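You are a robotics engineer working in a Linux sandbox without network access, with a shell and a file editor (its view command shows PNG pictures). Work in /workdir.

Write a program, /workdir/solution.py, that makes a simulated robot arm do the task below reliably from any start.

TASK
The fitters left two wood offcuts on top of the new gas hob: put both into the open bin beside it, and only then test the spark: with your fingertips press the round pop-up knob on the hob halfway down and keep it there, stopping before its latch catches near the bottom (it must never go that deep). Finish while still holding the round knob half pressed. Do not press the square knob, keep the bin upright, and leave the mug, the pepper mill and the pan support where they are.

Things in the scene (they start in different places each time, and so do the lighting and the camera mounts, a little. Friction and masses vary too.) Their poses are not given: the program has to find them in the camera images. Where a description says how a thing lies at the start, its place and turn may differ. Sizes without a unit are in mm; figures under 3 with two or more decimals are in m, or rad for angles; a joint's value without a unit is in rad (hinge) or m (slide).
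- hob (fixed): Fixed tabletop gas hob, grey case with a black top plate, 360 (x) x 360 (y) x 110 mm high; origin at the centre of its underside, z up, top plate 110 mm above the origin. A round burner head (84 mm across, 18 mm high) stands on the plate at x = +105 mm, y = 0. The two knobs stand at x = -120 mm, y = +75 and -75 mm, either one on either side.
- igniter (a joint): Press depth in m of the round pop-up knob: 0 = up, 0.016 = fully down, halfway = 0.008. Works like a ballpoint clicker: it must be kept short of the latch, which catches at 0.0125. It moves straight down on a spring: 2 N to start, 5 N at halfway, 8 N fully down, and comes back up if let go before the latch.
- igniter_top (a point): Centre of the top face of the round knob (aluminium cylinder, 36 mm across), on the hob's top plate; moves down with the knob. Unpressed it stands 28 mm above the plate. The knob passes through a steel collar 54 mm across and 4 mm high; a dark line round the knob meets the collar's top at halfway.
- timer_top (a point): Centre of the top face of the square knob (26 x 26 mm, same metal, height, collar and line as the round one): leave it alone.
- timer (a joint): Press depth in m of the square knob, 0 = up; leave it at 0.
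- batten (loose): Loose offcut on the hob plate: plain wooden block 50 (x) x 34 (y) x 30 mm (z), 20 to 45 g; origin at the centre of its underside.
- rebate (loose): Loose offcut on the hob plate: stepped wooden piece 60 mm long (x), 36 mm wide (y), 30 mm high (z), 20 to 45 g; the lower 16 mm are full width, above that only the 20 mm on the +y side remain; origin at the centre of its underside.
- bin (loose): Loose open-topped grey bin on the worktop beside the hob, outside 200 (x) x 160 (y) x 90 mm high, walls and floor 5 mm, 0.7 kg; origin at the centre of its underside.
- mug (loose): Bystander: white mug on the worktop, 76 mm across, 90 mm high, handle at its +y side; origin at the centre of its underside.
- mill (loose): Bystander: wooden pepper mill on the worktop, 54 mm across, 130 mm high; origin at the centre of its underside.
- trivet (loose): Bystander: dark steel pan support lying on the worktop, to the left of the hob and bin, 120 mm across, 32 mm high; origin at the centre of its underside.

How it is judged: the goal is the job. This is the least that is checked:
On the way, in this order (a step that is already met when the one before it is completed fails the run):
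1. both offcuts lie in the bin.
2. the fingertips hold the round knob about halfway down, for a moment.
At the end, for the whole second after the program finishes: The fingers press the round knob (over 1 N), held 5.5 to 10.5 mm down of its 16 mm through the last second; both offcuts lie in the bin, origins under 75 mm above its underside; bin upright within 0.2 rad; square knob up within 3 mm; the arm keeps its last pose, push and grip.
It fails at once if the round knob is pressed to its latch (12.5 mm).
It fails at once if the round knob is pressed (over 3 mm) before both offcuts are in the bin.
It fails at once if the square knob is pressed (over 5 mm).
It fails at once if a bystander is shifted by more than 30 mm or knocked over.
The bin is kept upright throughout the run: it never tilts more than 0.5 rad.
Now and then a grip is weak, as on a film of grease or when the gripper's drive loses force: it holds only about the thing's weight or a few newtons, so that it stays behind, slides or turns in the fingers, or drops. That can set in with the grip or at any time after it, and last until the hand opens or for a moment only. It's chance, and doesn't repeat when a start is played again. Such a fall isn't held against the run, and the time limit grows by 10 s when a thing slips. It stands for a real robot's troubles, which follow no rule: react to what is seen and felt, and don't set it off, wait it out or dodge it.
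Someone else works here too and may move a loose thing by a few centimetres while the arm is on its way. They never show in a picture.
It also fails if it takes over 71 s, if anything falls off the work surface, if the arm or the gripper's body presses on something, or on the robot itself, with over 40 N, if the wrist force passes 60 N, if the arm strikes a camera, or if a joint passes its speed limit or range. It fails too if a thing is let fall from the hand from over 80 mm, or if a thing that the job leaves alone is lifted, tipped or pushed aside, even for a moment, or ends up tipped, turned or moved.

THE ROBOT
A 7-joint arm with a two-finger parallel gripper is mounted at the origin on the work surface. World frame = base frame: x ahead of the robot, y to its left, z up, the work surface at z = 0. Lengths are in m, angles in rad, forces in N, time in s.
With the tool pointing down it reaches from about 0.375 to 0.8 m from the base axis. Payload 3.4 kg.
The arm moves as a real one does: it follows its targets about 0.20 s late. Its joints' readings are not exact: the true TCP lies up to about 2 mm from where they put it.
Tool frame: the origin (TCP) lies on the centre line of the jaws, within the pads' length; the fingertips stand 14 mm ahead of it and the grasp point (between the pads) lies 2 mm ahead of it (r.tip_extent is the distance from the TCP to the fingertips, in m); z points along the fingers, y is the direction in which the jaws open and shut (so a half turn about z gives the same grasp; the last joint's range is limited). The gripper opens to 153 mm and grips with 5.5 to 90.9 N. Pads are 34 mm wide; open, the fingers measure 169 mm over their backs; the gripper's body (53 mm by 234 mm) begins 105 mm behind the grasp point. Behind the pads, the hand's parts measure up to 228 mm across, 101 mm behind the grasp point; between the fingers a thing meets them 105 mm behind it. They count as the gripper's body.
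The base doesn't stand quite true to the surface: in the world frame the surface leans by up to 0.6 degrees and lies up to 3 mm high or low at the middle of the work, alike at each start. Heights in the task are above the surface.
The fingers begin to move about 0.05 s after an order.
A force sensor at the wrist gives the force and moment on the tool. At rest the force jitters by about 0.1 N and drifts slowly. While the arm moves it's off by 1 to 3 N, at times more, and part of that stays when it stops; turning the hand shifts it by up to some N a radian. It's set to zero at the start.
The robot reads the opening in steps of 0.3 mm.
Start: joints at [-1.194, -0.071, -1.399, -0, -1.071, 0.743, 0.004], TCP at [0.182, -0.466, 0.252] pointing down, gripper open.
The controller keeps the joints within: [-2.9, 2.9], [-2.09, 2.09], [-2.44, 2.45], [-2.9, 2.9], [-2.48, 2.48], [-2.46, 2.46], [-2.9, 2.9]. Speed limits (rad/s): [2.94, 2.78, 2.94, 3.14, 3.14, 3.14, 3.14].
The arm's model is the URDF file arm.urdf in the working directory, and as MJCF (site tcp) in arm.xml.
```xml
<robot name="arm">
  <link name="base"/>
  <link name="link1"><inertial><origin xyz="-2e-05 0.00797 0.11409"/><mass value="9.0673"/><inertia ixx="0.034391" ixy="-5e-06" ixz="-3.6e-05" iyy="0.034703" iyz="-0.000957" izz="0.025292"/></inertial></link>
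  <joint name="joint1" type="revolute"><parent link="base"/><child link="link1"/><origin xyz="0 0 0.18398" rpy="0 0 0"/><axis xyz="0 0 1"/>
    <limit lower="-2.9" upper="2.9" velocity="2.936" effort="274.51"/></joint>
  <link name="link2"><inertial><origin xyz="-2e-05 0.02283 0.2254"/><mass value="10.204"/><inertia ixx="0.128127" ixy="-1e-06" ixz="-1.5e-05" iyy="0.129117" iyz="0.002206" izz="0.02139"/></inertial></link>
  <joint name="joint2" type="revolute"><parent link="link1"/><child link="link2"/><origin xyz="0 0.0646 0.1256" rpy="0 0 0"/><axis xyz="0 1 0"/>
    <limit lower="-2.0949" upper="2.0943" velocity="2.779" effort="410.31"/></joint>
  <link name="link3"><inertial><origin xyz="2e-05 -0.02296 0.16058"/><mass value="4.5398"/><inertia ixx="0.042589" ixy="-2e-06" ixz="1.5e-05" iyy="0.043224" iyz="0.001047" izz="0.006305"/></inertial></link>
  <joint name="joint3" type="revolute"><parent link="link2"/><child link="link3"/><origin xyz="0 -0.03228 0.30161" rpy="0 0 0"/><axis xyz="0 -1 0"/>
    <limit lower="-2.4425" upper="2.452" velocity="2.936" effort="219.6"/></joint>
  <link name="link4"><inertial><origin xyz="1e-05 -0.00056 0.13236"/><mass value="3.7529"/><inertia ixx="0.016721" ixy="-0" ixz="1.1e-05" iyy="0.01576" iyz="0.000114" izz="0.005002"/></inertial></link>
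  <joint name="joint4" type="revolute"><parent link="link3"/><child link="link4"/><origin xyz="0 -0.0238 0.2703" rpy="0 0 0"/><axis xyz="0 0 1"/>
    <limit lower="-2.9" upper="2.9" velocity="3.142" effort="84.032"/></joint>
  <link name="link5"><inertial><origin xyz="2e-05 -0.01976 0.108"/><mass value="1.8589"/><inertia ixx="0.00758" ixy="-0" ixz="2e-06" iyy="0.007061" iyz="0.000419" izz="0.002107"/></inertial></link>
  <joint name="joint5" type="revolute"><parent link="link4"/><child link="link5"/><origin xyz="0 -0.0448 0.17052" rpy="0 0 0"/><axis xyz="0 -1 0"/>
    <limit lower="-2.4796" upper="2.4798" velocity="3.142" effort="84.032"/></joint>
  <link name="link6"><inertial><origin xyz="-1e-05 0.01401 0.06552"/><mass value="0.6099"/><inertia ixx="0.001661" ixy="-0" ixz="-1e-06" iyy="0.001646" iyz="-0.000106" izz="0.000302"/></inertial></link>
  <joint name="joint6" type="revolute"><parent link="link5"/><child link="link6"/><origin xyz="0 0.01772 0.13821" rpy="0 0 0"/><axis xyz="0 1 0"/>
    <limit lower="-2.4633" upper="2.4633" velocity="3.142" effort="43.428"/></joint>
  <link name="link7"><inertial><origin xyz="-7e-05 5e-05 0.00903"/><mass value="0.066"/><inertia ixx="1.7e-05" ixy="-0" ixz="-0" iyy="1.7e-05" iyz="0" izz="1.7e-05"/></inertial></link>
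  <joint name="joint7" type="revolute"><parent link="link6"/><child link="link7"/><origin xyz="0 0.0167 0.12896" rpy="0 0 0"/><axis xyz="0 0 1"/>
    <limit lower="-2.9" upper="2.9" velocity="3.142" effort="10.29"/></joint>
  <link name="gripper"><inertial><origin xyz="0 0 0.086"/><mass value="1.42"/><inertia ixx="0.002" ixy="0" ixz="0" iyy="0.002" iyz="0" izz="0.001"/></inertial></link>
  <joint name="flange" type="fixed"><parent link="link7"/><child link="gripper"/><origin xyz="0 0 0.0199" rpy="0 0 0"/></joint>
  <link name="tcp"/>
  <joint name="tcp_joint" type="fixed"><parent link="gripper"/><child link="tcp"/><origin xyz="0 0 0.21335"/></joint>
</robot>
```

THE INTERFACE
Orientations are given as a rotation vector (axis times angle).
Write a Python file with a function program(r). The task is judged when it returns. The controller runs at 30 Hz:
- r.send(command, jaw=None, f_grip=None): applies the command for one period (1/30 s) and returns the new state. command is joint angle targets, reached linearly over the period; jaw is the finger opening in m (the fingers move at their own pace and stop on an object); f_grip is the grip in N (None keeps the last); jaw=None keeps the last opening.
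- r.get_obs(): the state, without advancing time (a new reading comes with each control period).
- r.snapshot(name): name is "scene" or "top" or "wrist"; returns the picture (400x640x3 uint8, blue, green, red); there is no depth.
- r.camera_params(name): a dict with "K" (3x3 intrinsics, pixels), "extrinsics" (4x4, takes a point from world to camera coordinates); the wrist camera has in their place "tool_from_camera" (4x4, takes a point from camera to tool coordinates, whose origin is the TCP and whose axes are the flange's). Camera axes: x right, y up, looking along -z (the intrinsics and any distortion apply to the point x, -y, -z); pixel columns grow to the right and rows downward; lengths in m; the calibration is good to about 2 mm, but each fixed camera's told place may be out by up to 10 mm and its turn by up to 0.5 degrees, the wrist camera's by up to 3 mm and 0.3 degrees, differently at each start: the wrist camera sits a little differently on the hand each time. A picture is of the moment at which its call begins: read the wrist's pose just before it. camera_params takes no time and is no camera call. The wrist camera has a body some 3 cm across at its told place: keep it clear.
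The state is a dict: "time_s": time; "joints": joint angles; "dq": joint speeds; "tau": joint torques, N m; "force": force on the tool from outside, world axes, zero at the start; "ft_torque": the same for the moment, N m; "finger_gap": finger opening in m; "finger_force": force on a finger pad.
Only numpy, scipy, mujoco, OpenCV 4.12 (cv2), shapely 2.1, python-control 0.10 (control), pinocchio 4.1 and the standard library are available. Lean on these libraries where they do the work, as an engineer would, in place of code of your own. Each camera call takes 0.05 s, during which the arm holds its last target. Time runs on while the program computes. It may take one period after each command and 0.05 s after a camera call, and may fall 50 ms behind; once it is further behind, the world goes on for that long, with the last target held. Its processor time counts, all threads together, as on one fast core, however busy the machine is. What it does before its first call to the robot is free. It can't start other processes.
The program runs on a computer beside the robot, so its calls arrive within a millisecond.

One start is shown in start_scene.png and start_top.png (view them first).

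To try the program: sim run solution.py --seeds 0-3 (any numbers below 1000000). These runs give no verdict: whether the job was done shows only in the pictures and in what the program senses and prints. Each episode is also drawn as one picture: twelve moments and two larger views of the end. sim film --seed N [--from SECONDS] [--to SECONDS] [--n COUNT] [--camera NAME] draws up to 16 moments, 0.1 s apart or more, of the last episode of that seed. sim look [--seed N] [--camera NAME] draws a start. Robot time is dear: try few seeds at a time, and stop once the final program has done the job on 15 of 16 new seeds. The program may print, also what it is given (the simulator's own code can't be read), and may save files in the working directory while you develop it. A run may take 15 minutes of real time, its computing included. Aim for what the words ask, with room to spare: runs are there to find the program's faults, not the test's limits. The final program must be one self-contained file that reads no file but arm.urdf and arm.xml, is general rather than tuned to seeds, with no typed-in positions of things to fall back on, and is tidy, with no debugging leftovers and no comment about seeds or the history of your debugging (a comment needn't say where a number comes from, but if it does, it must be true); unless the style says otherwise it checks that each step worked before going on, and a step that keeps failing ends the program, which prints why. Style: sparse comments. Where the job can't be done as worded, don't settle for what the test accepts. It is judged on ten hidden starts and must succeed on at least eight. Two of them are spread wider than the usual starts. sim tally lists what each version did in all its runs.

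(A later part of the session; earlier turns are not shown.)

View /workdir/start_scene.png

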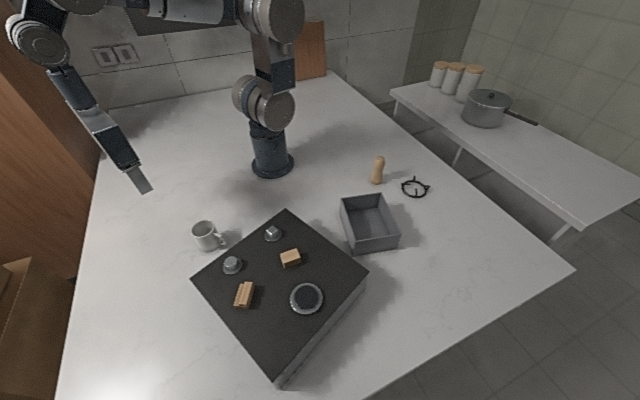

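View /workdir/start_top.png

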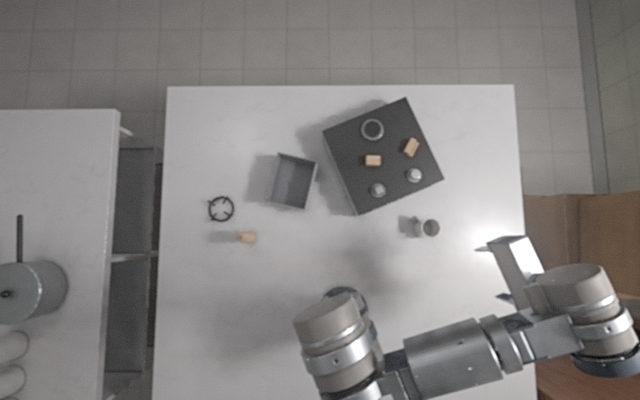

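```bash
cd /workdir; cat > solution.py <<'E'
"""Put the two offcuts into the bin, then hold the hob's round knob half pressed."""
from dataclasses import dataclass
from itertools import product

import cv2
import mujoco
import numpy as np
import shapely
from scipy.interpolate import CubicSpline
from scipy.ndimage import map_coordinates
from scipy.optimize import least_squares, minimize
from scipy.spatial.transform import Rotation
from shapely.geometry import LineString, Point, Polygon

cv2.setNumThreads(1)

DT = 1 / 30
JOINT_RANGE = np.array([2.9, 2.09, 2.44, 2.9, 2.48, 2.46, 2.9]) - 0.05
JOINT_SPEED = 1.9
TIP, BODY = 0.014, 0.099  # fingertips ahead of the TCP, hand's body behind it
PAD_WIDTH, FINGER, WIDE_OPEN = 0.034, 0.008, 0.15
GRIP = 20.0

HOB_SIZE, HOB_HEIGHT = (0.36, 0.36), 0.11
BURNER, BURNER_RADIUS, BURNER_HEIGHT = (0.105, 0.0), 0.042, 0.018
KNOBS = np.array([[-0.12, 0.075], [-0.12, -0.075]])
KNOB_HEIGHT, KNOB_RADIUS, SQUARE_HALF, COLLAR_RADIUS = 0.028, 0.018, 0.013, 0.027
HALFWAY, PRELOAD, SPRING = 0.008, 2.0, 375.0
BIN_SIZE, BIN_INSIDE, BIN_HEIGHT, BIN_WALL = (0.2, 0.16), (0.19, 0.15), 0.09, 0.005
MILL_RADIUS, MILL_HEIGHT = 0.027, 0.13

TRAVEL_Z, SURVEY_Z = 0.205, 0.31
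TIP_CLEARANCE, DROP = 0.008, 0.007


class JobError(Exception):
    pass


# Geometry

def wrap(angle, period=2 * np.pi):
    return (angle + period / 2) % period - period / 2


def rot(angle):
    c, s = np.cos(angle), np.sin(angle)
    return np.array([[c, -s], [s, c]])


def azimuth(xy):
    return np.arctan2(xy[1], xy[0])


def at_height(xy, z):
    xy = np.atleast_2d(xy)
    return np.c_[xy, np.full(len(xy), z)]


def circle(n):
    angles = np.linspace(0, 2 * np.pi, n, endpoint=False)
    return np.c_[np.cos(angles), np.sin(angles)]


def rect_outline(size, n):
    """Points along a rectangle's sides, and their outward normals."""
    normals = np.repeat(circle(4).round(), n, axis=0)
    along = np.tile(np.linspace(-0.9, 0.9, n), 4)[:, None]
    return (normals + along * normals[:, ::-1]) * size / 2, normals


def cuboid(x, y, z):
    return np.array(list(product(x, y, z)))


@dataclass
class Pose:
    """An upright frame; z is the height of the thing's underside."""
    xy: np.ndarray
    yaw: float
    z: float = 0.0

    def world(self, local):
        return np.asarray(local) @ rot(self.yaw).T + self.xy

    def local(self, world):
        return (np.asarray(world) - self.xy) @ rot(self.yaw)

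    def corners(self, size, centre=(0, 0)):
        return self.world(np.array([[1, 1], [1, -1], [-1, -1], [-1, 1]]) * size / 2 + centre)

    def rect(self, size, centre=(0, 0)):
        return Polygon(self.corners(size, centre))


@dataclass
class Shape:
    """A wooden thing in one resting attitude, as a union of convex parts."""
    name: str
    parts: list

    @property
    def size(self):
        return np.ptp(np.vstack(self.parts), axis=0)

    def turned(self, axis, degrees):
        parts = [Rotation.from_euler(axis, degrees, degrees=True).apply(p) for p in self.parts]
        low, high = np.vstack(parts).min(0), np.vstack(parts).max(0)
        return Shape(self.name, [p - np.r_[(low + high)[:2] / 2, low[2]] for p in parts])


BATTEN = Shape("batten", [cuboid((-0.025, 0.025), (-0.017, 0.017), (0, 0.03))])
REBATE = Shape("rebate", [cuboid((-0.03, 0.03), (-0.018, 0.018), (0, 0.016)),
                          cuboid((-0.03, 0.03), (-0.002, 0.018), (0, 0.03))])
MILL = Shape("mill", [np.vstack([at_height(circle(12) * r, z) for r, z in
                                 ((MILL_RADIUS, 0), (0.02, MILL_HEIGHT - 0.01))])])
TUMBLED = [BATTEN.turned("x", 90), BATTEN.turned("y", 90), REBATE.turned("y", 90),
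           REBATE.turned("y", -90), *(REBATE.turned("x", a) for a in (90, -90, 180, 139))]


@dataclass
class Piece:
    shape: Shape
    pose: Pose
    fit: float
    place: str

    @property
    def top(self):
        return self.pose.z + self.shape.size[2]

    @property
    def footprint(self):
        return self.pose.rect(self.shape.size[:2])


# Vision

class View:
    """A picture with its camera; `blind` is the part of it that the hand hides."""

    def __init__(self, image, K, extrinsics, hand=()):
        self.image = image
        self.P = K @ np.diag([1, -1, -1]) @ extrinsics[:3]
        self.eye = np.linalg.inv(extrinsics)[:3, 3]
        self.grey = np.log(cv2.cvtColor(image, cv2.COLOR_BGR2GRAY).astype(np.float32) + 10)
        height, width = self.grey.shape
        self.clear = np.zeros((height, width), np.uint8)
        self.clear[2:-2, 2:-2] = 1
        for part in hand:
            cv2.fillConvexPoly(self.clear, cv2.convexHull(self.project(part).round().astype(np.int32)), 0)
        self.field = shapely.box(2, 2, width - 3, height - 3).difference(self.silhouette(hand))

    def project(self, points):
        h = points @ self.P[:, :3].T + self.P[:, 3]
        return h[..., :2] / h[..., 2:]

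    def silhouette(self, parts):
        return shapely.union_all([shapely.linestrings(self.project(p)).convex_hull for p in parts])

    def homography(self, z):
        return np.c_[self.P[:, :2], self.P[:, 2] * z + self.P[:, 3]]

    def on_plane(self, pixels, z):
        pixels = np.atleast_2d(pixels)
        h = np.c_[pixels, np.ones(len(pixels))] @ np.linalg.inv(self.homography(z)).T
        return h[:, :2] / h[:, 2:]

    def sample(self, image, xy, z):
        uv = self.project(at_height(xy.reshape(-1, 2), z))
        return map_coordinates(image, uv.T[::-1], order=1, output=float).reshape(xy.shape[:-1])

    def rectified(self, image, pose, z, half, step):
        """The plane at height z, seen from above in `pose`'s axes, 2 * half + 1 cells square."""
        grid = np.vstack([np.c_[rot(pose.yaw) * step, pose.world([-half * step] * 2)], [0, 0, 1]])
        return cv2.warpPerspective(image, self.homography(z) @ grid, (2 * half + 1,) * 2,
                                   flags=cv2.INTER_LINEAR | cv2.WARP_INVERSE_MAP)

    def wood(self):
        """Outlines of the wood-coloured patches."""
        blue, green, red = cv2.split(cv2.GaussianBlur(self.image, (3, 3), 0).astype(np.float32))
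        warmth = (red - blue) / (red + green + blue + 30)
        warmth -= np.median(warmth[::8, ::8])
        mask = cv2.morphologyEx((warmth > 0.07) * self.clear, cv2.MORPH_OPEN, np.ones((3, 3)))
        contours, _ = cv2.findContours(mask, cv2.RETR_EXTERNAL, cv2.CHAIN_APPROX_SIMPLE)
        return [Polygon(c[:, 0]).buffer(0.1).simplify(0.7) for c in contours if cv2.contourArea(c) > 30]


def search_rim(view, centre, reach, size, z, step, yaws, allowed=None):
    """Best level rectangle, dark inside or thinly rimmed, within `reach` of `centre`: (score, pose)."""
    a, b = (round(s / 2 / step) for s in size)
    wall, n = round(BIN_WALL / step), round(reach / step)
    half = n + max(a, b) + 2
    cells = np.stack(np.meshgrid(*[np.arange(-n, n + 1) * step] * 2), axis=-1)
    clear = view.clear.astype(np.float32)
    best = (-1, None)
    for yaw in yaws:
        pose = Pose(centre, yaw)
        grey = view.rectified(view.grey, pose, z, half, step)
        seen = cv2.erode(view.rectified(clear, pose, z, half, step), None) > 0.99
        gx, gy = (np.clip(cv2.Sobel(grey, -1, i, 1 - i) / 8, -0.1, 0.1) * seen for i in (1, 0))
        gx, gy = cv2.blur(gx, (1, 2 * b - 3)), cv2.blur(gy, (2 * a - 3, 1))

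        def shifted(g, i, j):
            return g[half - n + j:half + n + 1 + j, half - n + i:half + n + 1 + i]

        score = 0
        for s in (1, -1):
            for outer, inner in ((shifted(gx, s * a, 0), shifted(gx, s * (a - wall), 0)),
                                 (shifted(gy, 0, s * b), shifted(gy, 0, s * (b - wall)))):
                score = score + np.sqrt(np.abs(outer) + np.abs(inner) + np.maximum(s * (outer + inner), 0))
        places = pose.world(cells)
        if allowed:
            score = score * allowed(places)
        index = np.unravel_index(score.argmax(), score.shape)
        if score[index] > best[0]:
            best = (score[index], Pose(places[index], yaw))
    return best


def within_reach(xy):
    radius = np.linalg.norm(xy, axis=-1)
    return (radius > 0.33) & (radius < 0.83) & (xy[..., 0] > 0.15)


def find_hob(top):
    below = top.on_plane(np.array(top.grey.shape[::-1]) / 2, HOB_HEIGHT)[0]
    score, hob = search_rim(top, below, 0.65, HOB_SIZE, HOB_HEIGHT, 0.005,
                            np.radians(np.arange(-45, 45, 3)), within_reach)
    if score < 1.2:
        raise JobError("the hob is not in the top camera's picture")

    def fittings(pose):
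        spots = [k + circle(12) * 0.012 for k in KNOBS] + [BURNER + circle(24) * 0.037]
        return sum(np.median(top.sample(top.grey, pose.world(s), HOB_HEIGHT + 0.018)) for s in spots)

    return max((Pose(hob.xy, wrap(hob.yaw + k * np.pi / 2)) for k in range(4)), key=fittings)


def find_bin(top, hob):
    def beside_hob(xy):
        gap = np.linalg.norm(np.maximum(np.abs(hob.local(xy)) - HOB_SIZE[0] / 2, 0), axis=-1)
        return within_reach(xy) & (gap > 0.07) & (gap < 0.55)

    score, pose = search_rim(top, hob.xy, 0.7, BIN_SIZE, BIN_HEIGHT, 0.005,
                             np.radians(np.arange(-90, 90, 5)), beside_hob)
    if score < 0.8:
        raise JobError("the bin is not in the top camera's picture")
    return pose


def refine_bin(view, guess, reach):
    """The bin's pose from a wrist picture, or None if its rim isn't seen."""
    z = guess.z + BIN_HEIGHT
    _, pose = search_rim(view, guess.xy, reach, BIN_SIZE, z, 0.0025, np.radians(np.arange(-90, 90, 3)))
    score, pose = search_rim(view, pose.xy, 0.006, BIN_SIZE, z, 0.00125,
                             pose.yaw + np.radians(np.arange(-3, 3.1, 0.75)))
    return Pose(pose.xy, pose.yaw, guess.z) if score > 0.6 else None


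def refine_hob(views, hob):
    """Fit the plate's outline, and with it the plate's height, to wrist pictures."""
    points, normals = rect_outline(HOB_SIZE, 40)
    for reach in (0.035, 0.01, 0.004):
        offsets = np.arange(-reach, reach, 0.0005)
        z = hob.z + HOB_HEIGHT
        edges = []
        for view in views:
            lines = hob.world(points[:, None] + offsets[:, None] * normals[:, None])
            seen = view.sample(view.clear, lines, z) > 0.99
            slope = np.gradient(view.sample(cv2.GaussianBlur(view.grey, (5, 5), 1), lines, z), axis=1)
            slope *= cv2.erode(seen.astype(np.uint8), np.ones((1, 5)))
            peak = slope.argmax(axis=1)
            rows = np.arange(len(points))
            against_worktop = ((hob.local(view.eye[:2]) - points) * normals).sum(axis=1) < 0
            good = (slope[rows, peak] > 0.03) & against_worktop & seen[:, len(offsets) // 2]
            edges.append((view, view.project(at_height(lines[rows, peak], z))[good], good))

        def residuals(p):
            pose = Pose(p[:2], p[2])
            return np.concatenate([
                ((pose.local(view.on_plane(uv, p[3] + HOB_HEIGHT)) - points[good]) * normals[good]).sum(axis=1)
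                for view, uv, good in edges] + [[p[3] * 0.05]])

        fit = least_squares(residuals, [*hob.xy, hob.yaw, hob.z], loss="soft_l1", f_scale=0.0005)
        hob = Pose(fit.x[:2], fit.x[2], fit.x[3])
    sides_seen = sum(good.reshape(4, -1).sum(axis=1) for _, _, good in edges) >= 8
    if sides_seen.sum() < 3 or np.median(np.abs(fit.fun)) > 0.002 or abs(hob.z) > 0.015:
        raise JobError("the hob's plate doesn't match the wrist pictures")
    return hob


def roundness(view, hob, knob):
    """Positive if the knob's top face is round, negative if it is square."""
    shifts = np.array(list(product(np.arange(-0.004, 0.0041, 0.0005), repeat=2)))
    grey = cv2.GaussianBlur(view.grey, (3, 3), 0.6)
    z = hob.z + HOB_HEIGHT + KNOB_HEIGHT

    def support(points, normals):
        outline = knob + shifts[:, None] + points
        inner, outer = (view.sample(grey, hob.world(outline + d * normals), z) for d in (-0.0007, 0.0007))
        return np.tanh(np.abs(outer - inner) / 0.1).mean(axis=1).max()

    return support(circle(64) * KNOB_RADIUS, circle(64)) - support(*rect_outline([2 * SQUARE_HALF] * 2, 16))


def fit_shape(view, patch, field, shape, z):
    """The pose at which the shape's visible silhouette best covers the patch: (overlap, pose)."""
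    outline = view.on_plane(shapely.get_coordinates(patch), z + 0.7 * shape.size[2])
    centre, (a, b), angle = cv2.minAreaRect((outline * 1000).astype(np.float32))
    yaw = np.radians(angle) + np.pi / 2 * ((a < b) != (shape.size[0] < shape.size[1]))

    def pose_of(p):
        return Pose(p[:2] / 1000, p[2] / 30, z)

    def mismatch(p):
        pose = pose_of(p)
        model = view.silhouette([np.c_[pose.world(q[:, :2]), q[:, 2] + z] for q in shape.parts]) & field
        common = (model & patch).area
        return -common / (model.area + patch.area - common)

    starts = [np.r_[centre, 30 * (yaw + k * np.pi)] for k in range(len(shape.parts))]
    fits = [minimize(mismatch, p, method="Nelder-Mead",
                     options=dict(initial_simplex=p + 4 * np.eye(4, 3, -1), xatol=0.3, fatol=0.003, maxfev=80))
            for p in starts]
    best = min(fits, key=lambda f: f.fun)
    return -best.fun, pose_of(best.x)


def halves(patch):
    """Cut the outline of two touching things in two, across its longer extent."""
    centre, (a, b), angle = cv2.minAreaRect(shapely.get_coordinates(patch).astype(np.float32))
    frame, span = Pose(np.array(centre), np.radians(angle) + np.pi / 2 * (a < b)), max(a, b)
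    return [patch & frame.rect((span, 2 * span), (s * span / 2, 0)) for s in (1, -1)]


def find_wood(view, hob, bin_):
    """The offcuts and the mill in a picture, each with the place where it lies."""
    plate = hob.z + HOB_HEIGHT
    hob_top, bin_top, bin_mouth = (
        view.silhouette([at_height(pose.corners(size), z)]) for pose, size, z in
        ((hob, HOB_SIZE, plate), (bin_, BIN_SIZE, bin_.z + BIN_HEIGHT), (bin_, BIN_INSIDE, bin_.z + BIN_HEIGHT)))

    def identify(patch, may_split):
        centre = patch.centroid
        xy = view.on_plane(centre.coords[0], plate + 0.015)[0]
        if np.abs(hob.local(xy)).max() < HOB_SIZE[0] / 2:
            on_burner = np.linalg.norm(hob.local(xy) - BURNER) < BURNER_RADIUS
            place, z, field = "hob", plate + BURNER_HEIGHT * on_burner, view.field
        elif bin_mouth.contains(centre):
            place, z, field = "bin", bin_.z + BIN_WALL, view.field & bin_mouth
        else:
            place, z, field = "worktop", hob.z, view.field - hob_top - bin_top
        area = shapely.transform(patch, lambda uv: view.on_plane(uv, z + 0.025)).area
        if not 3e-4 < area < 0.012 or not within_reach(view.on_plane(centre.coords[0], z)[0]):
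            return []

        def best_of(shapes):
            pieces = []
            for shape in shapes:
                fit, pose = fit_shape(view, patch, field, shape, z)
                pieces.append(Piece(shape, pose, fit, place))
            return max(pieces, key=lambda p: p.fit)

        piece = best_of([BATTEN, REBATE])
        if piece.fit < 0.9 and place != "bin":
            fit, pose = fit_shape(view, patch, view.field, MILL, hob.z)
            if fit > piece.fit and not hob.rect(HOB_SIZE).contains(Point(pose.xy)):
                return [Piece(MILL, pose, fit, "worktop")]
        if piece.fit < 0.75 and area > 0.003 and may_split:
            return [p for half in halves(patch) for p in identify(half, False)]
        if piece.fit < 0.87 and place != "bin":
            piece = max(piece, best_of(TUMBLED), key=lambda p: p.fit)
        return [piece] if piece.fit > 0.5 else []

    return [piece for patch in view.wood() for piece in identify(patch, True)]


# Motion

class Arm:
    """Moves the TCP with the tool pointing down; at yaw 0 the jaws open along the world's y."""

    def __init__(self, r):
        self.model = mujoco.MjModel.from_xml_path("arm.xml")
        self.data = mujoco.MjData(self.model)
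        self.r = r
        self.obs = r.get_obs()
        self.q = np.array(self.obs["joints"])
        self.pos, R = self.fk(self.q)
        self.yaw = azimuth(-R[:, 0])
        # The spare joint keeps bending in proportion to the elbow.
        self.coupling = np.array([0, 0, self.q[4] / self.q[2], 0, -1, 0, 0])
        self.jaw = WIDE_OPEN

    def fk(self, q):
        self.data.qpos[:] = q
        mujoco.mj_kinematics(self.model, self.data)
        return self.data.site_xpos[0].copy(), self.data.site_xmat[0].reshape(3, 3).copy()

    def ik(self, pos, yaw, q):
        goal = np.diag([-1.0, 1.0, -1.0])
        goal[:2] = rot(yaw) @ goal[:2]
        J = np.tile(self.coupling, (7, 1))
        for _ in range(30):
            p, R = self.fk(q)
            error = np.r_[pos - p, cv2.Rodrigues(goal @ R.T)[0].ravel(), -self.coupling @ q]
            if np.abs(error).max() < 1e-5 and (np.abs(q) < JOINT_RANGE).all():
                return q
            mujoco.mj_comPos(self.model, self.data)
            mujoco.mj_jacSite(self.model, self.data, J[:3], J[3:6], 0)
            q = q + np.linalg.solve(J.T @ J + 1e-6 * np.eye(7), J.T @ error)
        raise JobError(f"the arm can't reach {np.round(pos, 3)}")

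    @property
    def tcp(self):
        return self.fk(self.obs["joints"])[0]

    @property
    def gap(self):
        return self.obs["finger_gap"]

    @property
    def lift_force(self):
        return self.obs["force"][2]

    def step(self):
        self.obs = self.r.send(self.q, jaw=self.jaw, f_grip=GRIP)

    def mean_lift_force(self, periods):
        forces = []
        for _ in range(periods):
            self.step()
            forces.append(self.lift_force)
        return np.mean(forces)

    def nearest_yaw(self, yaw, xy):
        """The equivalent of `yaw`, modulo a half turn, that suits the last joint best."""
        turn = azimuth(xy)
        current = self.yaw - azimuth(self.pos) + turn
        return turn + min((wrap(yaw - turn + k * np.pi) for k in (0, 1)),
                          key=lambda a: abs(a + turn - current) + 10 * max(abs(a) - 2.0, 0))

    def path(self, pos, s):
        """Points on the way to `pos`, which curves round the base."""
        a, b = (np.array([np.hypot(*p[:2]), azimuth(p), p[2]]) for p in (self.pos, pos))
        radius, turn, z = (a + np.outer(s, b - a)).T
        return np.c_[radius * np.cos(turn), radius * np.sin(turn), z]

    def move(self, xy, z, yaw=None, speed=None, stop=None):
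        """Move smoothly, or steadily at `speed`. Returns False if `stop()` cut the move short."""
        pos, yaw = np.r_[xy, z], self.yaw if yaw is None else yaw
        s = np.linspace(0, 1, 12)
        poses = np.c_[self.path(pos, s), self.yaw + s * (yaw - self.yaw)]
        joints = [self.q]
        for pose in poses[1:]:
            joints.append(self.ik(pose[:3], pose[3], joints[-1]))
        spline = CubicSpline(s, np.c_[joints, poses])
        distance = np.linalg.norm(pos - self.pos)
        swing = np.abs(spline(s, 1)[:, :7]).max()
        duration = distance / speed if speed else 0.25 + 1.6 * np.sqrt(distance)
        periods = int(max(duration, 0.1 + 1.875 * swing / JOINT_SPEED) / DT) + 1
        for t in np.arange(1, periods + 1) / periods:
            point = spline(t if speed else t ** 3 * (10 - 15 * t + 6 * t * t))
            self.q, self.pos, self.yaw = point[:7], point[7:10], point[10]
            self.step()
            if stop and stop():
                return False
        return True

    def move_z(self, z, **options):
        return self.move(self.pos[:2], z, **options)

    def settle(self, tolerance=0.002, stop=None):
        for _ in range(45):
            self.step()
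            if stop and stop():
                return False
            if (np.linalg.norm(self.tcp - self.pos) < tolerance and np.abs(self.obs["dq"]).max() < 0.04
                    and abs(self.obs["joints"][6] - self.q[6]) < 0.01):
                break
        return True

    def set_jaw(self, opening):
        """Returns once the fingers have arrived or have stopped on something."""
        self.jaw = opening
        gaps = [self.gap]
        while len(gaps) < 50 and abs(self.gap - opening) > 0.0015 and (len(gaps) < 8 or np.ptp(gaps[-4:]) > 0.0004):
            self.step()
            gaps.append(self.gap)

    def lower(self, xy, z, yaw=None, speed=0.03):
        """Descend slowly. On meeting something, back off at once and return False."""
        free = self.mean_lift_force(2)

        def blocked():
            return self.lift_force - free > 5

        if self.move(xy, z, yaw, speed, blocked) and self.settle(0.0015, blocked):
            return True
        self.pos = self.tcp + [0, 0, 0.004]
        self.q = self.ik(self.pos, self.yaw, self.q)
        self.settle()
        return False

    def look(self, camera="wrist"):
        params = self.r.camera_params(camera)
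        if camera != "wrist":
            return View(self.r.snapshot(camera), params["K"], params["extrinsics"])
        self.obs = self.r.get_obs()
        tool = np.eye(4)
        tool[:3, 3], tool[:3, :3] = self.fk(self.obs["joints"])
        hand = [cuboid((-0.02, 0.02), s * (self.gap / 2 + np.array([-0.002, FINGER + 0.002])), (-BODY, TIP + 0.002))
                for s in (1, -1)] + [cuboid((-0.027, 0.06), (-0.15, 0.15), (-BODY, -BODY - 0.005))]
        return View(self.r.snapshot(camera), params["K"], np.linalg.inv(tool @ params["tool_from_camera"]),
                    [part @ tool[:3, :3].T + tool[:3, 3] for part in hand])


def clearance(hand, opening, obstacles, load=None):
    """Least sideways distance from the hand (TCP at `hand`) and its load to (outline, top) obstacles."""
    parts = [(hand.rect((PAD_WIDTH, FINGER), (0, s * (opening + FINGER) / 2)), hand.z - TIP) for s in (1, -1)]
    parts.append((hand.rect((0.053, 0.234)), hand.z + BODY))
    if load is not None:
        parts.append((hand.rect(load), hand.z - TIP - TIP_CLEARANCE))
    return min((part.distance(outline) for (part, bottom), (outline, top) in product(parts, obstacles)
                if top + 0.004 > bottom), default=np.inf)


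# The job

class Job:
    def __init__(self, r):
        self.arm = Arm(r)
        self.park = self.arm.pos[:2].copy()
        self.top_view = self.arm.look("top")
        self.hob = find_hob(self.top_view)
        self.bin = find_bin(self.top_view, self.hob)
        self.hob_views = []
        self.mill = None
        self.loose = []
        self.binned = []
        self.lost_at = None

    def say(self, text):
        print(f"{self.arm.obs['time_s']:5.1f} s  {text}")

    def offcuts_in(self, view):
        pieces = find_wood(view, self.hob, self.bin)
        self.mill = next((p for p in pieces if p.shape is MILL and p.fit > 0.7), self.mill)
        return [p for p in pieces if p.shape is not MILL]

    def loose_in(self, view):
        return [p for p in self.offcuts_in(view) if p.place != "bin"]

    def obstacles(self, pieces):
        plate = self.hob.z + HOB_HEIGHT
        things = [(self.hob.rect(HOB_SIZE), plate),
                  (Point(self.hob.world(BURNER)).buffer(BURNER_RADIUS), plate + BURNER_HEIGHT),
                  (self.bin.rect(BIN_SIZE) - self.bin.rect(BIN_INSIDE), self.bin.z + BIN_HEIGHT)]
        for knob in self.hob.world(KNOBS):
            things += [(Point(knob).buffer(KNOB_RADIUS + 0.003), plate + KNOB_HEIGHT),
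                       (Point(knob).buffer(COLLAR_RADIUS), plate + 0.005)]
        return things + [(p.footprint, p.top) for p in pieces + [self.mill] if p]

    def rise(self):
        if self.arm.pos[2] < TRAVEL_Z - 0.001:
            self.arm.move_z(TRAVEL_Z)

    def look_from(self, xy, z, yaw):
        radius = np.linalg.norm(xy)
        self.rise()
        self.arm.move(xy * np.clip(radius, 0.37, 0.8 if z < SURVEY_Z else 0.74) / radius, z, yaw)
        self.arm.settle()
        return self.arm.look()

    def survey(self):
        view = self.look_from(self.hob.world([-0.045, 0]), SURVEY_Z + 0.03, self.hob.yaw)
        self.hob_views.append(view)
        self.hob = refine_hob(self.hob_views, self.hob)
        self.bin.z = self.hob.z
        self.loose = [p for p in self.offcuts_in(self.top_view) if p.place == "hob"]
        for piece in self.loose_in(view):
            if piece.place == "hob" and piece.fit > 0.85:
                self.remember(piece, 0.04)
        self.say(f"hob at {self.hob.xy.round(3)}, {len(self.loose)} offcuts on it; bin at {self.bin.xy.round(3)}")

    def forget(self, xy, radius):
        self.loose = [p for p in self.loose if np.linalg.norm(p.pose.xy - xy) > radius]

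    def remember(self, piece, radius=0.03):
        self.forget(piece.pose.xy, radius)
        self.loose.append(piece)

    def next_offcut(self):
        """An offcut outside the bin, sought first where one was lost, last all over the worktop."""
        self.arm.jaw = WIDE_OPEN
        if self.lost_at is not None:
            where, self.lost_at = self.lost_at, None
            yaw = self.arm.nearest_yaw(self.hob.yaw, where)
            view = self.look_from(Pose(where, yaw).world([-0.05, 0]), SURVEY_Z, yaw)
            self.bin = refine_bin(view, self.bin, 0.06, ) or self.bin
            pieces = self.offcuts_in(view)
            for piece in pieces:
                if piece.place != "bin":
                    self.remember(piece)
            if sum(p.place == "bin" for p in pieces) > len(self.binned):
                self.inspect_bin()
        if not self.loose and len(self.binned) < 2:
            self.inspect_bin()
        if not self.loose and len(self.binned) < 2:
            self.look_from(self.park, SURVEY_Z, azimuth(self.park))
            self.loose = self.loose_in(self.arm.look("top")) or self.loose_in(self.arm.look("scene"))
            if not self.loose:
                raise JobError("an offcut is neither in the bin nor anywhere in sight")
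        if len(self.binned) < 2:
            return min(self.loose, key=lambda p: np.linalg.norm(p.pose.xy - self.bin.xy))
        return None

    def plan_grasp(self, piece):
        """The roomiest grasp across the piece's width or length: (hand pose, opening, load's size)."""
        obstacles = self.obstacles([p for p in self.loose if p is not piece])
        size = piece.shape.size
        z = piece.pose.z + max(TIP_CLEARANCE, size[2] - 0.03) + TIP
        options = []
        for axis, slack, shift in product((0, 1), (0.024, 0.016, 0.01), (0, 0.006, -0.006, 0.012, -0.012)):
            yaw = self.arm.nearest_yaw(piece.pose.yaw + (1 - axis) * np.pi / 2, piece.pose.xy)
            hand = Pose(Pose(piece.pose.xy, yaw).world([shift, 0]), yaw, z)
            room = min(clearance(hand, size[axis] + slack, obstacles), slack / 2)
            on_step = axis == 1 and piece.shape.name == "rebate"
            merit = room - 0.3 * abs(shift) - 0.003 * on_step - 0.001 * abs(yaw - self.arm.yaw)
            options.append((merit if room > 0.002 else -1, hand, size[axis] + slack,
                            (size[1 - axis] + 2 * abs(shift), size[axis])))
        merit, *grasp = max(options, key=lambda o: o[0])
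        if merit == -1:
            raise JobError(f"there is no room for the fingers round the {piece.shape.name}")
        return grasp

    def sight(self, piece):
        """The piece as the wrist camera sees it now, or None."""
        self.arm.settle()
        pieces = self.loose_in(self.arm.look())
        self.loose = [p for p in self.loose if p is not piece]
        near = [p for p in pieces if np.linalg.norm(p.pose.xy - piece.pose.xy) < 0.09]
        for p in pieces:
            if p in near or (p.place == "hob" and p.fit > 0.85):
                self.remember(p)
        return min(near, key=lambda p: np.linalg.norm(p.pose.xy - piece.pose.xy), default=None)

    def pick(self, piece):
        """Grasp the piece. Returns the load's size and the TCP's height above its underside, or None."""
        arm = self.arm
        for _ in range(4):
            hand, opening, load = self.plan_grasp(piece)
            self.rise()
            arm.jaw = min(opening + 0.05, WIDE_OPEN)
            arm.move(hand.xy, TRAVEL_Z, hand.yaw)
            seen = self.sight(piece)
            if seen and np.linalg.norm(seen.pose.xy - piece.pose.xy) < 0.015:
                piece = seen
                hand, opening, load = self.plan_grasp(piece)
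                arm.jaw = opening
                above = max(piece.top + TIP + 0.01, hand.z)
                if piece.place != "hob" or abs(hand.yaw - arm.yaw) > 0.3:
                    arm.move(hand.xy, TRAVEL_Z, hand.yaw)
                    arm.set_jaw(opening)
                arm.move(hand.xy, above, hand.yaw)
                seen = self.sight(piece)
                if (seen and np.linalg.norm(seen.pose.xy - piece.pose.xy) < 0.005
                        and abs(wrap(seen.pose.yaw - piece.pose.yaw, np.pi / 2)) < 0.15):
                    break
            if not seen:
                self.say(f"the {piece.shape.name} is no longer there")
                self.lost_at = piece.pose.xy
                return None
            self.say(f"the {seen.shape.name} is {1000 * np.linalg.norm(seen.pose.xy - piece.pose.xy):.0f} mm "
                     "from where it was seen")
            piece = seen
        else:
            return None
        arm.set_jaw(opening)
        if not arm.lower(hand.xy + (seen.pose.xy - piece.pose.xy) / 2, hand.z):
            self.say("the fingers met something on the way down")
            if arm.pos[2] - TIP > piece.top - 0.01:
                return None
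        height = arm.pos[2] - piece.pose.z
        arm.set_jaw(0.0)
        if not 0.012 < arm.gap < load[1] + 0.008:
            self.say(f"missed the {piece.shape.name}: the fingers stand {1000 * arm.gap:.0f} mm apart")
            arm.set_jaw(opening)
            return None
        self.say(f"gripped the {piece.shape.name} ({piece.place}) over {1000 * arm.gap:.1f} mm")
        self.loose = [p for p in self.loose if p is not seen]
        return load, height

    def empty_handed(self):
        return self.arm.gap < 0.01

    def plan_release(self, load, height):
        """The roomiest hand pose in the bin; the first offcut leaves room for the second."""
        obstacles = self.obstacles(self.loose + self.binned)
        spots = (product(np.linspace(-0.06, 0.06, 9), (-0.03, 0, 0.03)) if self.binned
                 else [(0.042, 0), (-0.042, 0)])
        options = []
        for spot, turn in product(spots, (0, np.pi / 2)):
            xy = self.bin.world(spot)
            hand = Pose(xy, self.arm.nearest_yaw(self.bin.yaw + turn, xy), self.bin.z + BIN_WALL + DROP + height)
            room = clearance(hand, load[1] + 0.012, obstacles, load)
            options.append((min(room, 0.028) - 0.003 * abs(hand.yaw - self.arm.yaw)
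                            - 0.02 * np.linalg.norm(xy - self.arm.pos[:2]) - (room < 0.003), hand))
        merit, hand = max(options, key=lambda o: o[0])
        if merit < -0.5:
            hand.z += 0.035
        return hand

    def update_bin(self, view, reach):
        """Follow the bin, and what lies in it, to where the picture shows it. Returns how far it moved."""
        pose = refine_bin(view, self.bin, reach)
        if pose is None:
            raise JobError("the bin's rim is not in the wrist camera's picture")
        pose.yaw = self.bin.yaw + wrap(pose.yaw - self.bin.yaw, np.pi)
        for piece in self.binned:
            piece.pose.xy = pose.world(self.bin.local(piece.pose.xy))
            piece.pose.yaw += pose.yaw - self.bin.yaw
        moved = np.linalg.norm(pose.corners(BIN_SIZE) - self.bin.corners(BIN_SIZE), axis=1).max()
        self.bin = pose
        return moved

    def carry(self, load, height):
        """Take the held offcut down into the bin. Returns False if it was lost on the way."""
        arm, lost = self.arm, self.empty_handed
        if not arm.move_z(TRAVEL_Z, stop=lost):
            return False
        hand = self.plan_release(load, height)
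        route = LineString(arm.path(np.r_[self.bin.xy, TRAVEL_Z], np.linspace(0, 1, 12))[:, :2])
        crossed = [k for k in KNOBS if route.distance(Point(self.hob.world(k))) < 0.045]
        if crossed:
            past_knobs = self.hob.world([-0.04, np.sign(self.hob.local(self.bin.xy)[1]) * 0.12])
            if not arm.move(past_knobs, TRAVEL_Z, stop=lost):
                return False
        if not (arm.move(self.bin.xy, TRAVEL_Z, hand.yaw, stop=lost) and arm.settle(stop=lost)):
            return False
        self.update_bin(arm.look(), 0.08)
        for _ in range(3):
            hand = self.plan_release(load, height)
            if not (arm.move(hand.xy, arm.pos[2], hand.yaw, stop=lost)
                    and arm.move_z(self.bin.z + BIN_HEIGHT + height + 0.03, stop=lost) and arm.settle(stop=lost)):
                return False
            moved = self.update_bin(arm.look(), 0.06)
            if moved < 0.01:
                arm.move_z(hand.z + 0.035)
                arm.settle(0.004)
                if arm.lower(hand.xy, hand.z, speed=0.04) or arm.pos[2] < hand.z + 0.04:
                    return True
            else:
                self.say(f"the bin has moved by {1000 * moved:.0f} mm")
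            self.rise()
        raise JobError("the offcut can't be lowered into the bin")

    def inspect_bin(self):
        yaw = self.arm.nearest_yaw(self.bin.yaw + np.pi / 2 * round(wrap(self.arm.yaw - self.bin.yaw) / (np.pi / 2)),
                                   self.bin.xy)
        self.rise()
        self.arm.jaw = WIDE_OPEN
        view = self.look_from(Pose(self.bin.xy, yaw).world([-0.035, 0]), TRAVEL_Z + 0.03, yaw)
        self.update_bin(view, 0.08)
        self.binned = [p for p in self.offcuts_in(view) if p.place == "bin"]
        self.say(f"{len(self.binned)} in the bin at {[self.bin.local(p.pose.xy).round(3).tolist() for p in self.binned]}")

    def clear_offcuts(self):
        arm = self.arm
        for _ in range(8):
            piece = self.next_offcut()
            if piece is None:
                return
            held = self.pick(piece)
            if held and self.carry(*held):
                arm.set_jaw(arm.gap + 0.012)
                self.inspect_bin()
            elif held:
                self.say(f"the {piece.shape.name} slipped out of the fingers")
                self.lost_at = arm.tcp[:2]
                arm.settle()
            self.rise()
        if len(self.binned) < 2:
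            raise JobError("the offcuts keep failing to reach the bin")

    def find_round_knob(self):
        for spot in ([-0.15, -0.02], [-0.14, 0.03], [-0.17, -0.06]):
            view = self.look_from(self.hob.world(spot), TRAVEL_Z + 0.02, self.hob.yaw)
            self.hob_views.append(view)
            self.hob = refine_hob(self.hob_views, self.hob)
            scores = np.mean([[roundness(v, self.hob, k) for k in KNOBS] for v in self.hob_views], axis=0)
            if scores.max() > 0.05 and scores.min() < -0.05:
                self.say(f"the round knob is the {('left', 'right')[scores.argmax()]} one: {scores.round(2)}")
                return self.hob.world(KNOBS[scores.argmax()])
        raise JobError("the round knob can't be told from the square one")

    def press(self, knob):
        """Feel for the knob's top, go halfway down from there and check the depth by the spring's force."""
        arm = self.arm
        expected = self.hob.z + HOB_HEIGHT + KNOB_HEIGHT + TIP
        arm.jaw = 0.0
        arm.move(knob, expected + 0.03)
        arm.set_jaw(0.0)
        for _ in range(3):
            arm.move(knob, expected + 0.008)
            arm.settle(0.0003)
            free = arm.mean_lift_force(8)
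            trace = []

            def touching():
                trace.append((arm.tcp[2], arm.lift_force - free))
                return len(trace) >= 3 and min(force for _, force in trace[-3:]) > 0.6 * PRELOAD

            if arm.move(knob, expected - 0.006, speed=0.005, stop=touching) and arm.settle(0.0003, touching):
                self.say("no knob was felt")
                continue
            contact = trace[-3][0]
            arm.move(knob, contact - HALFWAY, speed=0.006)
            arm.settle(0.0003)
            force = arm.mean_lift_force(10) - free
            travel, sprung = contact - arm.tcp[2], (force - PRELOAD) / SPRING
            self.say(f"knob met {1000 * (contact - expected):+.1f} mm from where it was seen; {1000 * travel:.1f} mm "
                     f"down by travel, {1000 * sprung:.1f} mm by force ({force:.1f} N)")
            if abs(travel - HALFWAY) < 0.001 and abs(sprung - HALFWAY) < 0.002:
                return
        arm.move(knob, expected + 0.03)
        raise JobError("the round knob doesn't go halfway down as it should")


def program(r):
    try:
        job = Job(r)
        job.survey()
        job.clear_offcuts()
        job.press(job.find_round_knob())
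        job.say("done: holding the round knob half pressed")
    except JobError as error:
        print(f"Stopped: {error}")
E
sed -i 's/^@dataclass$/@dataclass(eq=False)/' solution.py
cat > t.py <<'E'
from solution import *
import solution as S, pickle, time
np.set_printoptions(precision=4,suppress=True,linewidth=160)
_sr=S.search_rim
def sr(*a,**k):
    t=time.time();r=_sr(*a,**k);print('    rim %.2f'%r[0],r[1],'%.2fs'%(time.time()-t));return r
S.search_rim=sr
def hand(pos,yaw,gap):
    R=np.diag([-1.,1,-1]);R[:2]=rot(yaw)@R[:2]
    h=[cuboid((-0.02, 0.02), s * (gap / 2 + np.array([-0.002, FINGER + 0.002])), (-BODY, TIP + 0.002)) for s in (1, -1)] + [cuboid((-0.027, 0.06), (-0.15, 0.15), (-BODY, -BODY - 0.005))]
    return [p@R.T+pos for p in h]
for k in range(3):
    D,L=pickle.load(open(f'data/p{k}.pkl','rb'));print('==',k)
    V={n:View(*d[:3],hand=() if n[:3] in('top','sce') else hand(d[3],d[4],{'hob':.153,'knobc':0,'bin':.035,'bin90':.035}.get(n,.075))) for n,d in D.items()}
    hob=find_hob(V['top']);b=find_bin(V['top'],hob);print(hob,b)
    t=time.time();hob=refine_hob([V['hob']],hob);print(hob,time.time()-t);print(refine_hob([V[n] for n in V if n[:3] in('hob','woo','kno')],hob))
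    for n in('bin','bin90'): b2=refine_bin(V[n],b,.08)
    for n in('hob','knob1','knob-1'): print(n,[round(roundness(V[n],hob,q),2) for q in KNOBS])
    for n in V:
        t=time.time();P=find_wood(V[n],hob,b2);print(n,'%.2f'%(time.time()-t),[(p.shape.name,p.place,round(p.fit,2),p.pose.xy,round(p.pose.yaw,2)) for p in P])
K=np.array([[306.7,0,320.9],[0,306.7,202.5],[0,0,1]]);E=np.array([[ 0.0082,-1,0.0025,0.0788],[0.9963,0.0084,0.0851,-0.4255],[-0.0851,0.0018,0.9964,-1.2272],[0,0,0,1]])
out=[]
for s in range(1,13):
    v=View(cv2.imread(f'pics/look_{s}.png'),K,E); im=v.image.copy()
    hob=find_hob(v);b=find_bin(v,hob)
    for p,z,sz in((hob,.11,HOB_SIZE),(b,.09,BIN_SIZE)):
        cv2.polylines(im,[v.project(at_height(p.corners(sz),z)).round().astype(np.int32)],1,(0,0,255))
    for q in v.project(at_height(hob.world(KNOBS),.138)): cv2.circle(im,q.astype(int),3,(0,255,0))
    for p in find_wood(v,hob,b): cv2.polylines(im,[v.project(at_height(p.pose.corners(p.shape.size[:2]),p.top)).round().astype(np.int32)],1,(255,0,0) if p.shape is MILL else (0,255,255))
    out.append(im[50:290,140:560])
cv2.imwrite('m.png',np.vstack([np.hstack(out[i:i+3]) for i in range(0,12,3)]))
E
python3 t.py | sed 's/np.float64//g;s/array//g'
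```

View /workdir/m.png

```text
== 0
    rim 2.51 Pose(xy=([ 0.5692, -0.1078]), yaw=(-0.20943951023931956), z=0.0) 0.35s
    rim 2.22 Pose(xy=([0.595 , 0.2859]), yaw=(0.08726646259971647), z=0.0) 0.37s
Pose(xy=([ 0.5692, -0.1078]), yaw=(-0.2094395102393194), z=0.0) Pose(xy=([0.595 , 0.2859]), yaw=(0.08726646259971647), z=0.0)
Pose(xy=([ 0.5626, -0.107 ]), yaw=(-0.19559809709931825), z=(0.00042614764243865857)) 0.01482534408569336
Pose(xy=([ 0.5629, -0.108 ]), yaw=(-0.19405262214192695), z=(0.0012115937120364864))
    rim 1.47 Pose(xy=([0.5878, 0.2827]), yaw=(0.10471975511965978), z=0.0) 0.05s
    rim 1.44 Pose(xy=([0.5868, 0.28  ]), yaw=(0.11780972450961726), z=0.0) 0.01s
    rim 2.02 Pose(xy=([0.588 , 0.2802]), yaw=(0.10471975511965978), z=0.0) 0.05s
    rim 2.07 Pose(xy=([0.5907, 0.2792]), yaw=(0.11780972450961726), z=0.0) 0.01s
hob [(0.37), (-0.1)]
knob1 [(0.44), (-0.28)]
knob-1 [(0.06), (-0.15)]
top 0.46 [('batten', 'worktop', (0.87), ([ 0.2477, -0.3541]), (1.47)), ('rebate', 'hob', (0.81), ([ 0.5786, -0.051 ]), (4.45)), ('rebate', 'hob', (0.59), ([ 0.6397, -0.2499]), (4.07))]
scene 0.35 [('batten', 'hob', (0.81), ([ 0.6461, -0.2646]), (1.6)), ('batten', 'hob', (0.78), ([ 0.5787, -0.0553]), (0.66)), ('mill', 'worktop', (0.67), ([ 0.2304, -0.3435]), (0.94))]
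hob 0.04 [('batten', 'hob', (0.93), ([ 0.5779, -0.0522]), (2.37)), ('rebate', 'hob', (0.97), ([ 0.6428, -0.2609]), (3.03))]
wood1 0.02 [('rebate', 'hob', (0.96), ([ 0.6425, -0.26  ]), (3.03))]
wood4 0.06 [('batten', 'hob', (0.94), ([ 0.577, -0.055]), (2.33)), ('rebate', 'hob', (0.92), ([ 0.6436, -0.263 ]), (3.05))]
knob1 0.00 []
knob-1 0.05 [('mill', 'worktop', (0.93), ([ 0.2429, -0.344 ]), (2.14))]
knobc 0.03 [('batten', 'hob', (0.99), ([ 0.5787, -0.0542]), (2.35))]
bin 0.00 []
bin90 0.00 []
top2 0.49 [('batten', 'worktop', (0.86), ([ 0.2482, -0.3543]), (1.48)), ('rebate', 'hob', (0.83), ([ 0.5784, -0.0518]), (-0.08)), ('batten', 'hob', (0.59), ([ 0.6437, -0.2543]), (1.0))]
scene2 0.36 [('batten', 'hob', (0.81), ([ 0.6465, -0.2645]), (1.58)), ('batten', 'hob', (0.79), ([ 0.5796, -0.0554]), (0.53)), ('mill', 'worktop', (0.67), ([ 0.2306, -0.3432]), (0.95))]
== 1
    rim 2.52 Pose(xy=([0.5025, 0.3197]), yaw=(0.5235987755982988), z=0.0) 0.23s
    rim 2.01 Pose(xy=([ 0.5655, -0.2683]), yaw=(0.17453292519943295), z=0.0) 0.39s
Pose(xy=([0.5025, 0.3197]), yaw=(0.5235987755982987), z=0.0) Pose(xy=([ 0.5655, -0.2683]), yaw=(0.17453292519943295), z=0.0)
Pose(xy=([0.4963, 0.3121]), yaw=(0.5014725858702174), z=(-0.0008258321238906808)) 0.01808953285217285
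Pose(xy=([0.4957, 0.3116]), yaw=(0.5006208494905672), z=(-0.0005397125927911239))
    rim 1.92 Pose(xy=([ 0.5568, -0.2752]), yaw=(0.20943951023931956), z=0.0) 0.05s
    rim 1.79 Pose(xy=([ 0.558, -0.275]), yaw=(0.20943951023931956), z=0.0) 0.01s
    rim 1.66 Pose(xy=([ 0.5683, -0.2575]), yaw=(-1.361356816555577), z=0.0) 0.05s
    rim 1.47 Pose(xy=([ 0.5681, -0.2562]), yaw=(-1.361356816555577), z=0.0) 0.01s
hob [(-0.26), (0.38)]
knob1 [(-0.11), (0.48)]
knob-1 [(-0.19), (0.32)]
top 0.44 [('rebate', 'worktop', (0.7), ([ 0.2824, -0.353 ]), (3.1)), ('batten', 'hob', (0.78), ([0.3853, 0.4128]), (2.13)), ('batten', 'hob', (0.79), ([0.4974, 0.2743]), (1.35))]
scene 0.37 [('mill', 'worktop', (0.69), ([ 0.2679, -0.3453]), (0.97)), ('rebate', 'hob', (0.83), ([0.4799, 0.2793]), (7.27)), ('batten', 'hob', (0.79), ([0.3645, 0.4111]), (2.7))]
hob 0.05 [('batten', 'hob', (0.92), ([0.3756, 0.4034]), (2.59)), ('rebate', 'hob', (0.87), ([0.4895, 0.2671]), (0.99))]
wood1 0.05 [('rebate', 'hob', (0.96), ([0.3706, 0.4064]), (2.61)), ('rebate', 'hob', (0.91), ([0.489 , 0.2671]), (0.96))]
wood4 0.05 [('batten', 'hob', (0.95), ([0.3745, 0.4017]), (2.61)), ('rebate', 'hob', (0.95), ([0.4904, 0.2653]), (0.92))]
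knob1 0.05 [('batten', 'hob', (0.94), ([0.3766, 0.4037]), (2.61)), ('rebate', 'hob', (0.93), ([0.4898, 0.265 ]), (0.97))]
knob-1 0.03 [('rebate', 'hob', (0.94), ([0.4887, 0.2671]), (0.92))]
knobc 0.02 [('rebate', 'hob', (0.92), ([0.4901, 0.2684]), (0.9))]
bin 0.04 [('mill', 'worktop', (0.88), ([ 0.2694, -0.3511]), (1.38))]
bin90 0.00 []
top2 0.31 [('batten', 'hob', (0.79), ([0.3835, 0.4131]), (0.19)), ('rebate', 'hob', (0.87), ([0.4977, 0.2729]), (-0.04))]
scene2 0.34 [('batten', 'hob', (0.87), ([0.4809, 0.2763]), (4.21)), ('batten', 'hob', (0.82), ([0.3652, 0.4112]), (2.78))]
== 2
    rim 2.52 Pose(xy=([ 0.5665, -0.2638]), yaw=(-0.47123889803846897), z=0.0) 0.22s
    rim 2.15 Pose(xy=([0.643 , 0.0832]), yaw=(-0.17453292519943295), z=0.0) 0.36s
Pose(xy=([ 0.5665, -0.2638]), yaw=(-0.47123889803846897), z=0.0) Pose(xy=([0.643 , 0.0832]), yaw=(-0.17453292519943295), z=0.0)
Pose(xy=([ 0.5725, -0.268 ]), yaw=(-0.4599000763908898), z=(-0.0022144565497576973)) 0.0165252685546875
Pose(xy=([ 0.5728, -0.2687]), yaw=(-0.459428450122819), z=(-0.0015551268504865438))
    rim 1.76 Pose(xy=([0.6467, 0.075 ]), yaw=(-0.15707963267948966), z=0.0) 0.05s
    rim 1.86 Pose(xy=([0.6475, 0.0723]), yaw=(-0.17016960206944712), z=0.0) 0.01s
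    rim 1.99 Pose(xy=([0.6492, 0.0746]), yaw=(-0.15707963267948966), z=0.0) 0.05s
    rim 2.03 Pose(xy=([0.649 , 0.0734]), yaw=(-0.17016960206944712), z=0.0) 0.01s
hob [(-0.13), (0.4)]
knob1 [(-0.2), (0.43)]
knob-1 [(-0.16), (0.38)]
top 0.43 [('rebate', 'worktop', (0.88), ([ 0.2361, -0.387 ]), (4.57)), ('rebate', 'hob', (0.63), ([ 0.5489, -0.2978]), (3.8)), ('batten', 'hob', (0.81), ([ 0.6056, -0.2052]), (3.01))]
scene 0.22 [('batten', 'hob', (0.85), ([ 0.6011, -0.2153]), (0.76)), ('batten', 'hob', (0.88), ([ 0.547 , -0.3178]), (2.7))]
hob 0.05 [('batten', 'hob', (0.95), ([ 0.6153, -0.2123]), (0.73)), ('rebate', 'hob', (0.88), ([ 0.5585, -0.3144]), (2.58))]
wood1 0.05 [('batten', 'hob', (0.93), ([ 0.6149, -0.2136]), (0.72)), ('rebate', 'hob', (0.9), ([ 0.558 , -0.3143]), (2.63))]
wood2 0.05 [('batten', 'hob', (0.9), ([ 0.6144, -0.214 ]), (0.77)), ('rebate', 'hob', (0.95), ([ 0.5573, -0.3158]), (2.64))]
knob1 0.05 [('mill', 'worktop', (0.96), ([ 0.2395, -0.3839]), (2.62))]
knob-1 0.04 [('mill', 'worktop', (0.88), ([ 0.2386, -0.3814]), (1.54))]
knobc 0.24 [('mill', 'worktop', (0.89), ([ 0.2385, -0.3811]), (2.1)), ('rebate', 'hob', (0.89), ([ 0.5555, -0.321 ]), (2.5))]
bin 0.00 []
bin90 0.00 []
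top2 0.42 [('rebate', 'worktop', (0.89), ([ 0.235, -0.386]), (1.36)), ('batten', 'hob', (0.65), ([ 0.5504, -0.3038]), (2.06)), ('batten', 'hob', (0.78), ([ 0.6044, -0.2051]), (1.87))]
scene2 0.19 [('batten', 'hob', (0.84), ([ 0.6   , -0.2153]), (0.83)), ('batten', 'hob', (0.88), ([ 0.5456, -0.3185]), (2.82))]
    rim 2.50 Pose(xy=([0.5176, 0.2864]), yaw=(0.2617993877991494), z=0.0) 0.32s
    rim 2.39 Pose(xy=([ 0.5895, -0.0963]), yaw=(-0.08726646259971647), z=0.0) 0.51s
    rim 2.03 Pose(xy=([ 0.6405, -0.2684]), yaw=(-0.10471975511965978), z=0.0) 0.32s
    rim 2.14 Pose(xy=([0.5403, 0.0844]), yaw=(-0.17453292519943295), z=0.0) 0.52s
    rim 2.52 Pose(xy=([0.6663, 0.1695]), yaw=(0.15707963267948966), z=0.0) 0.29s
    rim 2.19 Pose(xy=([ 0.6808, -0.2951]), yaw=(-0.17453292519943295), z=0.0) 0.48s
    rim 2.53 Pose(xy=([ 0.5668, -0.2502]), yaw=(-0.4188790204786391), z=0.0) 0.28s
    rim 2.15 Pose(xy=([0.6322, 0.0954]), yaw=(-0.08726646259971647), z=0.0) 0.31s
    rim 2.50 Pose(xy=([0.5235, 0.2621]), yaw=(0.10471975511965978), z=0.0) 0.18s
    rim 2.14 Pose(xy=([ 0.6111, -0.2205]), yaw=(-0.17453292519943295), z=0.0) 0.43s
    rim 2.36 Pose(xy=([ 0.6537, -0.0953]), yaw=(-0.20943951023931956), z=0.0) 0.30s
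    rim 2.17 Pose(xy=([0.5406, 0.276 ]), yaw=(-0.08726646259971647), z=0.0) 0.48s
    rim 2.52 Pose(xy=([0.5841, 0.1859]), yaw=(0.20943951023931956), z=0.0) 0.25s
    rim 2.24 Pose(xy=([ 0.5495, -0.1654]), yaw=(0.17453292519943295), z=0.0) 0.49s
    rim 2.49 Pose(xy=([ 0.541, -0.168]), yaw=(0.2617993877991494), z=0.0) 0.26s
    rim 2.00 Pose(xy=([0.5639, 0.1512]), yaw=(-0.08726646259971647), z=0.0) 0.56s
    rim 2.52 Pose(xy=([0.4896, 0.3033]), yaw=(0.47123889803846897), z=0.0) 0.35s
    rim 2.03 Pose(xy=([ 0.5428, -0.2864]), yaw=(0.17453292519943295), z=0.0) 0.51s
    rim 2.38 Pose(xy=([ 0.6064, -0.239 ]), yaw=(0.0), z=0.0) 0.28s
    rim 2.14 Pose(xy=([0.5465, 0.187 ]), yaw=(0.17453292519943295), z=0.0) 0.49s
    rim 2.52 Pose(xy=([ 0.6874, -0.1577]), yaw=(-0.10471975511965978), z=0.0) 0.33s
    rim 2.40 Pose(xy=([0.5752, 0.2429]), yaw=(-0.17453292519943295), z=0.0) 0.52s
    rim 2.42 Pose(xy=([0.6214, 0.221 ]), yaw=(0.0), z=0.0) 0.32s
    rim 2.50 Pose(xy=([ 0.5838, -0.1075]), yaw=(-0.17453292519943295), z=0.0) 0.48s
```

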